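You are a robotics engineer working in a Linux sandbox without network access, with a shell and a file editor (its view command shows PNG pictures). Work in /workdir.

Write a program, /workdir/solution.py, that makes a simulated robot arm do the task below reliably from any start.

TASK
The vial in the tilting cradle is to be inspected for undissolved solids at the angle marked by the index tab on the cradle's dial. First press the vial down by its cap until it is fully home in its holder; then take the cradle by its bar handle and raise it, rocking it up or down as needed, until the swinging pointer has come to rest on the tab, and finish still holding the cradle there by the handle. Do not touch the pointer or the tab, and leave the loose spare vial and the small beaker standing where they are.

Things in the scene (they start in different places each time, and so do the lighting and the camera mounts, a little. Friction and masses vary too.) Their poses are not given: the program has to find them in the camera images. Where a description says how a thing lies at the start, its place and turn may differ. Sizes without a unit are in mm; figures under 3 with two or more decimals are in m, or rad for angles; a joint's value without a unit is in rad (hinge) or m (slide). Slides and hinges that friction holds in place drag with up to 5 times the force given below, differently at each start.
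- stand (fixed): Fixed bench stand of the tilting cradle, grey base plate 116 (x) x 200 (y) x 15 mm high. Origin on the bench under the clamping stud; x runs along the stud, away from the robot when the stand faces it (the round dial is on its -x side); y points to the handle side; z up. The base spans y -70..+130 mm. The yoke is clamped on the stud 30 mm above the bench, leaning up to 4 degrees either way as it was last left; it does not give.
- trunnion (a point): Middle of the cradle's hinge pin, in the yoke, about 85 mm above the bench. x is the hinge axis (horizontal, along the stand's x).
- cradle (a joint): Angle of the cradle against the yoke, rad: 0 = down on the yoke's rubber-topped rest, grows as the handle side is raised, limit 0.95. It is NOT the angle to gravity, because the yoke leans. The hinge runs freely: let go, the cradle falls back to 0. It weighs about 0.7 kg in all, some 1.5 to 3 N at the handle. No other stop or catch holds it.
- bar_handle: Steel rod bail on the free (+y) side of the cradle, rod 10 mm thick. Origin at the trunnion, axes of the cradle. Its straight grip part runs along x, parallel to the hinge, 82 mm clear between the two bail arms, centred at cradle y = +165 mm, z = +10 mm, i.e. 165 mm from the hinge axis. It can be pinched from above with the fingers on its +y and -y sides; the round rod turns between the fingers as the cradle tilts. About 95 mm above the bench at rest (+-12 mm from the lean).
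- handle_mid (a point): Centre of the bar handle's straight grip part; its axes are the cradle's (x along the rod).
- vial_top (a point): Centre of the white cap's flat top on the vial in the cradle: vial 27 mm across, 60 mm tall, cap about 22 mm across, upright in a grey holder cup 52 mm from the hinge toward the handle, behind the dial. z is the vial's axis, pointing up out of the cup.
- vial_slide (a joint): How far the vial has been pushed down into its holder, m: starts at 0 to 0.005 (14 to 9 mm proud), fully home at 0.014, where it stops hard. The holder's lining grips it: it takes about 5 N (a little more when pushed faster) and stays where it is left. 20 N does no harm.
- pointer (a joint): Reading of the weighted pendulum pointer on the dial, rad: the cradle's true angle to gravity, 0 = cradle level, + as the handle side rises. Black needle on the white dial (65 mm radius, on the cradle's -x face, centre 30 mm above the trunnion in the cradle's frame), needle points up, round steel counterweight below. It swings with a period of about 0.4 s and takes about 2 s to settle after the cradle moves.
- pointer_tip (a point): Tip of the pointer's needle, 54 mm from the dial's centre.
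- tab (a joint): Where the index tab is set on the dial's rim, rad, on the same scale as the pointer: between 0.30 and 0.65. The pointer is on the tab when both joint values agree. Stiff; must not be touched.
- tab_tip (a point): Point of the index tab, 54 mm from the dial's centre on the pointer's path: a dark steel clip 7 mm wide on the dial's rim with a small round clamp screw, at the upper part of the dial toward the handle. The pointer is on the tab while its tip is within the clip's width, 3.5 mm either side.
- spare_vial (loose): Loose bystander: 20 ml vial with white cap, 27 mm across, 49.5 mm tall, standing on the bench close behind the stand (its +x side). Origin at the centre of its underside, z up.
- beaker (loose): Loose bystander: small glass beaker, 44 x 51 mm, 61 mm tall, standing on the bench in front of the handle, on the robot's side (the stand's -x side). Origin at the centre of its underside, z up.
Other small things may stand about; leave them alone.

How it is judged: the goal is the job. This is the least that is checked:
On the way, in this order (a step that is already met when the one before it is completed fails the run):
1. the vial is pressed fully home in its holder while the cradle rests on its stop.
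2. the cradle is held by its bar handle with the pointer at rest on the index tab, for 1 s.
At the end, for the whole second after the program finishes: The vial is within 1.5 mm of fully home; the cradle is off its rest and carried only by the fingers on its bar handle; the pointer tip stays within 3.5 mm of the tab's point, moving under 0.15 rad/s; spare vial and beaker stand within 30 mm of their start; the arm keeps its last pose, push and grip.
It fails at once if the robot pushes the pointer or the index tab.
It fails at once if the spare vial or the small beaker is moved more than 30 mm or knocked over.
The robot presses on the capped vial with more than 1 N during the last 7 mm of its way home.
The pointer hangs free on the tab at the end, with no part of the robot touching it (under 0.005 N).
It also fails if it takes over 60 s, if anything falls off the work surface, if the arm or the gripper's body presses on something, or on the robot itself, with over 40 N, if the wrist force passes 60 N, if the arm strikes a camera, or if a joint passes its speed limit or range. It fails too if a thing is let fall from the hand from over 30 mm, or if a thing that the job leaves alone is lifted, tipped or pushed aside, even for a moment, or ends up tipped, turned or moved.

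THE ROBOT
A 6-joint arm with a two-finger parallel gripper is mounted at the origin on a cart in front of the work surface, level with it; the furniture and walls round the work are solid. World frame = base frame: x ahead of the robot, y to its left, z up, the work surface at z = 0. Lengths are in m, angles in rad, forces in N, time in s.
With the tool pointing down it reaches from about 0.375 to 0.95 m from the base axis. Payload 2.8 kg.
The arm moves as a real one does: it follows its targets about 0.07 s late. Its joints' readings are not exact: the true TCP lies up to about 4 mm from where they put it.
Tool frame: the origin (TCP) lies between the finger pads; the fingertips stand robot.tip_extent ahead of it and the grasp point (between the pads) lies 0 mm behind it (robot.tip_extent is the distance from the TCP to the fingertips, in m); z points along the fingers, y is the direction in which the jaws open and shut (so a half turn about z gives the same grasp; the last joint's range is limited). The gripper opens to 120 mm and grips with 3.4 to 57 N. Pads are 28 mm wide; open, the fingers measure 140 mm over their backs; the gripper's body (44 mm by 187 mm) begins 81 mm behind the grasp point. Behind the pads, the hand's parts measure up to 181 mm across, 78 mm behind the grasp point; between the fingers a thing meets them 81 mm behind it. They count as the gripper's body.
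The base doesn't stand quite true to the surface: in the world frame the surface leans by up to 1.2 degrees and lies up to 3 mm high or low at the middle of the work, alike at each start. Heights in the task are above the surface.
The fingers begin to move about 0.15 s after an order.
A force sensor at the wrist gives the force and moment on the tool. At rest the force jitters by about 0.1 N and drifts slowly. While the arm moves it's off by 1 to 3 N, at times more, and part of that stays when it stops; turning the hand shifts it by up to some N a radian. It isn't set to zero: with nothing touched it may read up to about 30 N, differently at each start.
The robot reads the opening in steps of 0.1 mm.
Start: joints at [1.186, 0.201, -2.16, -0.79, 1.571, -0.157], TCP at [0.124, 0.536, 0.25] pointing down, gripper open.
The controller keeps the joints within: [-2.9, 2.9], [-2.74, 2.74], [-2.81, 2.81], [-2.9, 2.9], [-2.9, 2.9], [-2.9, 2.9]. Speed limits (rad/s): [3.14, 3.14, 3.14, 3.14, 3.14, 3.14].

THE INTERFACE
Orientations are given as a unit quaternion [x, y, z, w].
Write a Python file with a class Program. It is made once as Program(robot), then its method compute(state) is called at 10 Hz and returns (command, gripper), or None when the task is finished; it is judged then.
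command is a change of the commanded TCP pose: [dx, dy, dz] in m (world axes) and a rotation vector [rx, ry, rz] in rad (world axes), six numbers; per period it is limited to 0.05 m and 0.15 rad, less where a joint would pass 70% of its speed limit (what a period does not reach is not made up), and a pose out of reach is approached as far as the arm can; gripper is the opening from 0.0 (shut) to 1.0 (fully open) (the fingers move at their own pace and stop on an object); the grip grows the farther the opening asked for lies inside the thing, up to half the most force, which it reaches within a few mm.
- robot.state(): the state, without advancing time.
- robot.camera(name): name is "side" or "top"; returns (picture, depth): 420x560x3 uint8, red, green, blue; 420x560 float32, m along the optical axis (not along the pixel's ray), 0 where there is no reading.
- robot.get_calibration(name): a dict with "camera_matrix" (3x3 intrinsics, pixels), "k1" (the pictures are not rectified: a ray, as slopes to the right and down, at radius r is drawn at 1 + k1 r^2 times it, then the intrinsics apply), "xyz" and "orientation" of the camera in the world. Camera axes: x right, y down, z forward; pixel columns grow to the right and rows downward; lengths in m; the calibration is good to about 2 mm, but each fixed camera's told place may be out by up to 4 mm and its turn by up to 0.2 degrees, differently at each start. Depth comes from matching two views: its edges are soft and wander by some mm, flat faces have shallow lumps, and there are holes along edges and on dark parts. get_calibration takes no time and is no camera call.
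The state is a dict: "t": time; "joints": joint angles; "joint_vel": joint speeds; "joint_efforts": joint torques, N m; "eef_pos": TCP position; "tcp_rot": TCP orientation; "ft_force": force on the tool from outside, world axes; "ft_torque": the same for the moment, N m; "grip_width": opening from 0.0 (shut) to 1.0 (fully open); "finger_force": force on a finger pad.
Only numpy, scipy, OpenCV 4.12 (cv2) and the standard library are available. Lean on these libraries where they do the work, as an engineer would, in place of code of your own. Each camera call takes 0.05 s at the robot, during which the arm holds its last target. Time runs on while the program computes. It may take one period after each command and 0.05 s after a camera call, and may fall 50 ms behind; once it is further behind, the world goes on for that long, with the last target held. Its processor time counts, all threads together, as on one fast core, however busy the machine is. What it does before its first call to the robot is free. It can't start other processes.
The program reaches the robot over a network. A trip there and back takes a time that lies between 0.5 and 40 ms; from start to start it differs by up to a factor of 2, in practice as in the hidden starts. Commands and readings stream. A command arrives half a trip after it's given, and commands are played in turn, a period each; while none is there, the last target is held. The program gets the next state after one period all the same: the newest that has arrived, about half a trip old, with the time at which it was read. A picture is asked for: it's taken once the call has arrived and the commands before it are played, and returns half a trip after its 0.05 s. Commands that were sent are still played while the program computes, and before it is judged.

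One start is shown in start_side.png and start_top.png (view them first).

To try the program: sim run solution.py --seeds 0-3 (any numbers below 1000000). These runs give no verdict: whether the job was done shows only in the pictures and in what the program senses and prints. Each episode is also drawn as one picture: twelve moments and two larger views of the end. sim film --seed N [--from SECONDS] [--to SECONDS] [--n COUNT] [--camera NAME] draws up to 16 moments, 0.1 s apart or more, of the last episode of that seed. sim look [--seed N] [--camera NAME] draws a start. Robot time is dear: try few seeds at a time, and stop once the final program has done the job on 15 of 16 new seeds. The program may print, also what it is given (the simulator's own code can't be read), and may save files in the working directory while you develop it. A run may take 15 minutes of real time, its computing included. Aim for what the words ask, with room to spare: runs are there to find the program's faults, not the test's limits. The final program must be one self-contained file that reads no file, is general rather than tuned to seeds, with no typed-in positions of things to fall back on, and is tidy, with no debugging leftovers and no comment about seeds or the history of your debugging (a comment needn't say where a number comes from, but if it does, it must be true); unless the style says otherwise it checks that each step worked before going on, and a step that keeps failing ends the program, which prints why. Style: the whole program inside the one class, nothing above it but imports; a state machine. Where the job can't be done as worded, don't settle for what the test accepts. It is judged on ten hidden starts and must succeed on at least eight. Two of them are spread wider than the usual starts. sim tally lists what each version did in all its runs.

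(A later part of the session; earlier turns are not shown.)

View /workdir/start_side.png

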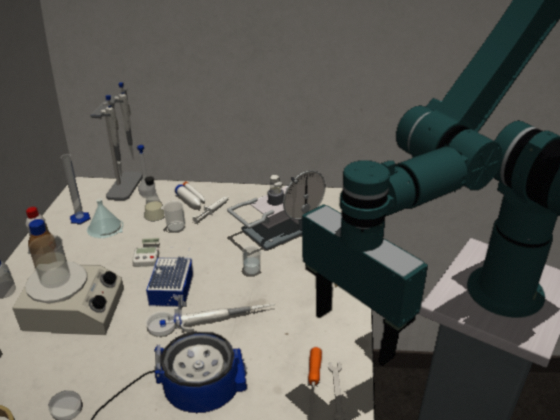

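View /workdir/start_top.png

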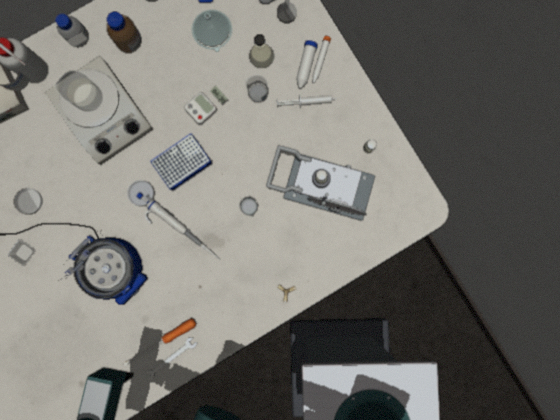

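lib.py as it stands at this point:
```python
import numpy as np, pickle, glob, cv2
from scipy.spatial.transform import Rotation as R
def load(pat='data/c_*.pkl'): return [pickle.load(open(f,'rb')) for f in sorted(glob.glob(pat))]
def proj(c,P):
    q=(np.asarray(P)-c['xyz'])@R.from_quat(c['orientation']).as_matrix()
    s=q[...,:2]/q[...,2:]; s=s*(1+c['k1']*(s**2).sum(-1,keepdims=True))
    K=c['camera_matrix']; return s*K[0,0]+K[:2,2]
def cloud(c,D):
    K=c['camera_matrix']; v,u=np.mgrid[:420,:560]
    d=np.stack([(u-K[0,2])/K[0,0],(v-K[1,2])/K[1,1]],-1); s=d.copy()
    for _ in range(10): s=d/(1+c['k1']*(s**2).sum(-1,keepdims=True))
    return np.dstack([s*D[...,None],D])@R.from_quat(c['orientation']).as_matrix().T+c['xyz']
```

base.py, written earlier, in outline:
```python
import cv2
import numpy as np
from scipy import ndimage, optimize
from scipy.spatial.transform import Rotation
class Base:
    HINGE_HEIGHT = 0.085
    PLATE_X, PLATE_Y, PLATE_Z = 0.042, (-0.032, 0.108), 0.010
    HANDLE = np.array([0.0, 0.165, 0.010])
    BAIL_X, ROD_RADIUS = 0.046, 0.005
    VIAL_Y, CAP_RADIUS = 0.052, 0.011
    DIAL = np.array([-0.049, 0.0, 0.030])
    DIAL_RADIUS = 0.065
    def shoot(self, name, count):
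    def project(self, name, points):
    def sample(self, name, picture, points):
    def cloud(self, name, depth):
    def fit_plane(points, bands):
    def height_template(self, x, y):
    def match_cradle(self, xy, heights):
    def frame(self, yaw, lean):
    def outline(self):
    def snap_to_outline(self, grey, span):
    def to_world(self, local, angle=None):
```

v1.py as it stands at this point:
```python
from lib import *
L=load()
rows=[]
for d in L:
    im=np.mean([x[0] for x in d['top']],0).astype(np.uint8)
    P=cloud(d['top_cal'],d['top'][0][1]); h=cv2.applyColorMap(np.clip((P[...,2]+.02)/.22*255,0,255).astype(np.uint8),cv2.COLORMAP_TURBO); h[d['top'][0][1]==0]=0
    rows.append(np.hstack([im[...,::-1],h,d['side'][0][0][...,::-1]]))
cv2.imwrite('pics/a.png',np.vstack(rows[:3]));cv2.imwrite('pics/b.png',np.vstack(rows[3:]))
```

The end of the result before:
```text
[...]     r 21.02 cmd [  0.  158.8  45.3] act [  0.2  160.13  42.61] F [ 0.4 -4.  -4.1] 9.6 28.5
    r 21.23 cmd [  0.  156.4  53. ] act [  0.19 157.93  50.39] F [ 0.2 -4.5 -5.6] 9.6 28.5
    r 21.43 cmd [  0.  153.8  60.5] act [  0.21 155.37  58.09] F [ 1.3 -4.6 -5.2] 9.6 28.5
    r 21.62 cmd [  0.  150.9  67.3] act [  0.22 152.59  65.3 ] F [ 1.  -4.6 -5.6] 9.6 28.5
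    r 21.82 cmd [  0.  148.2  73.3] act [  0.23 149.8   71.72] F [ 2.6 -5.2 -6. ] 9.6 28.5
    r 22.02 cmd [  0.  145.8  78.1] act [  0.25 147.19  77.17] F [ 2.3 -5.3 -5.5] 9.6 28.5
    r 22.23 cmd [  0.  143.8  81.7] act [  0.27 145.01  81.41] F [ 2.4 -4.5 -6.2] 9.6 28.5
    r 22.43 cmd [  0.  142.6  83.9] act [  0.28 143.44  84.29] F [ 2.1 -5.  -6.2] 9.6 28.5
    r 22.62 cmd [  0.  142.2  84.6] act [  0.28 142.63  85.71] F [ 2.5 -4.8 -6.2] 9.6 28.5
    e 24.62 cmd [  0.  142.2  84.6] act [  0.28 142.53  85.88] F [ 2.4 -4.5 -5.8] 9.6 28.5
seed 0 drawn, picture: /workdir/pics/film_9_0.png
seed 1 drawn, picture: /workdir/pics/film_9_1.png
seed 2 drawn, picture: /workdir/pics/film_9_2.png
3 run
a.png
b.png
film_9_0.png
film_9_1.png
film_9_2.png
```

View /workdir/pics/film_9_0.png

```bash
cd /workdir; cat > v5.py <<'E'
from lib import *
from base import Base
import sys
rows=[]
for d in load('data/e_*.pkl'):
    b=Base(); b.cal={n:d[n+'_cal'] for n in ('top','side')}
    b.hinge,b.yaw,b.lean,b.level=d['hinge'],d['yaw'],d['lean'],d['level']
    r=[]
    for k,a in (('side',b.lean),('endside',.47),('endtop',.47)):
        im=np.mean([x[0] for x in d[k]],0).astype(np.uint8)[...,::-1]
        u,v=b.project(k.replace('end',''),b.to_world(b.DIAL,a)).astype(int)
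        w=36 if 'side' in k else 72
        r.append(cv2.resize(im[v-w:v+w,u-w:u+w],(576,576),interpolation=cv2.INTER_CUBIC))
    rows.append(np.hstack(r))
cv2.imwrite('pics/a.png',(255*(np.vstack(rows)/255)**.7).astype(np.uint8))
E
python3 v5.py
```

View /workdir/pics/a.png

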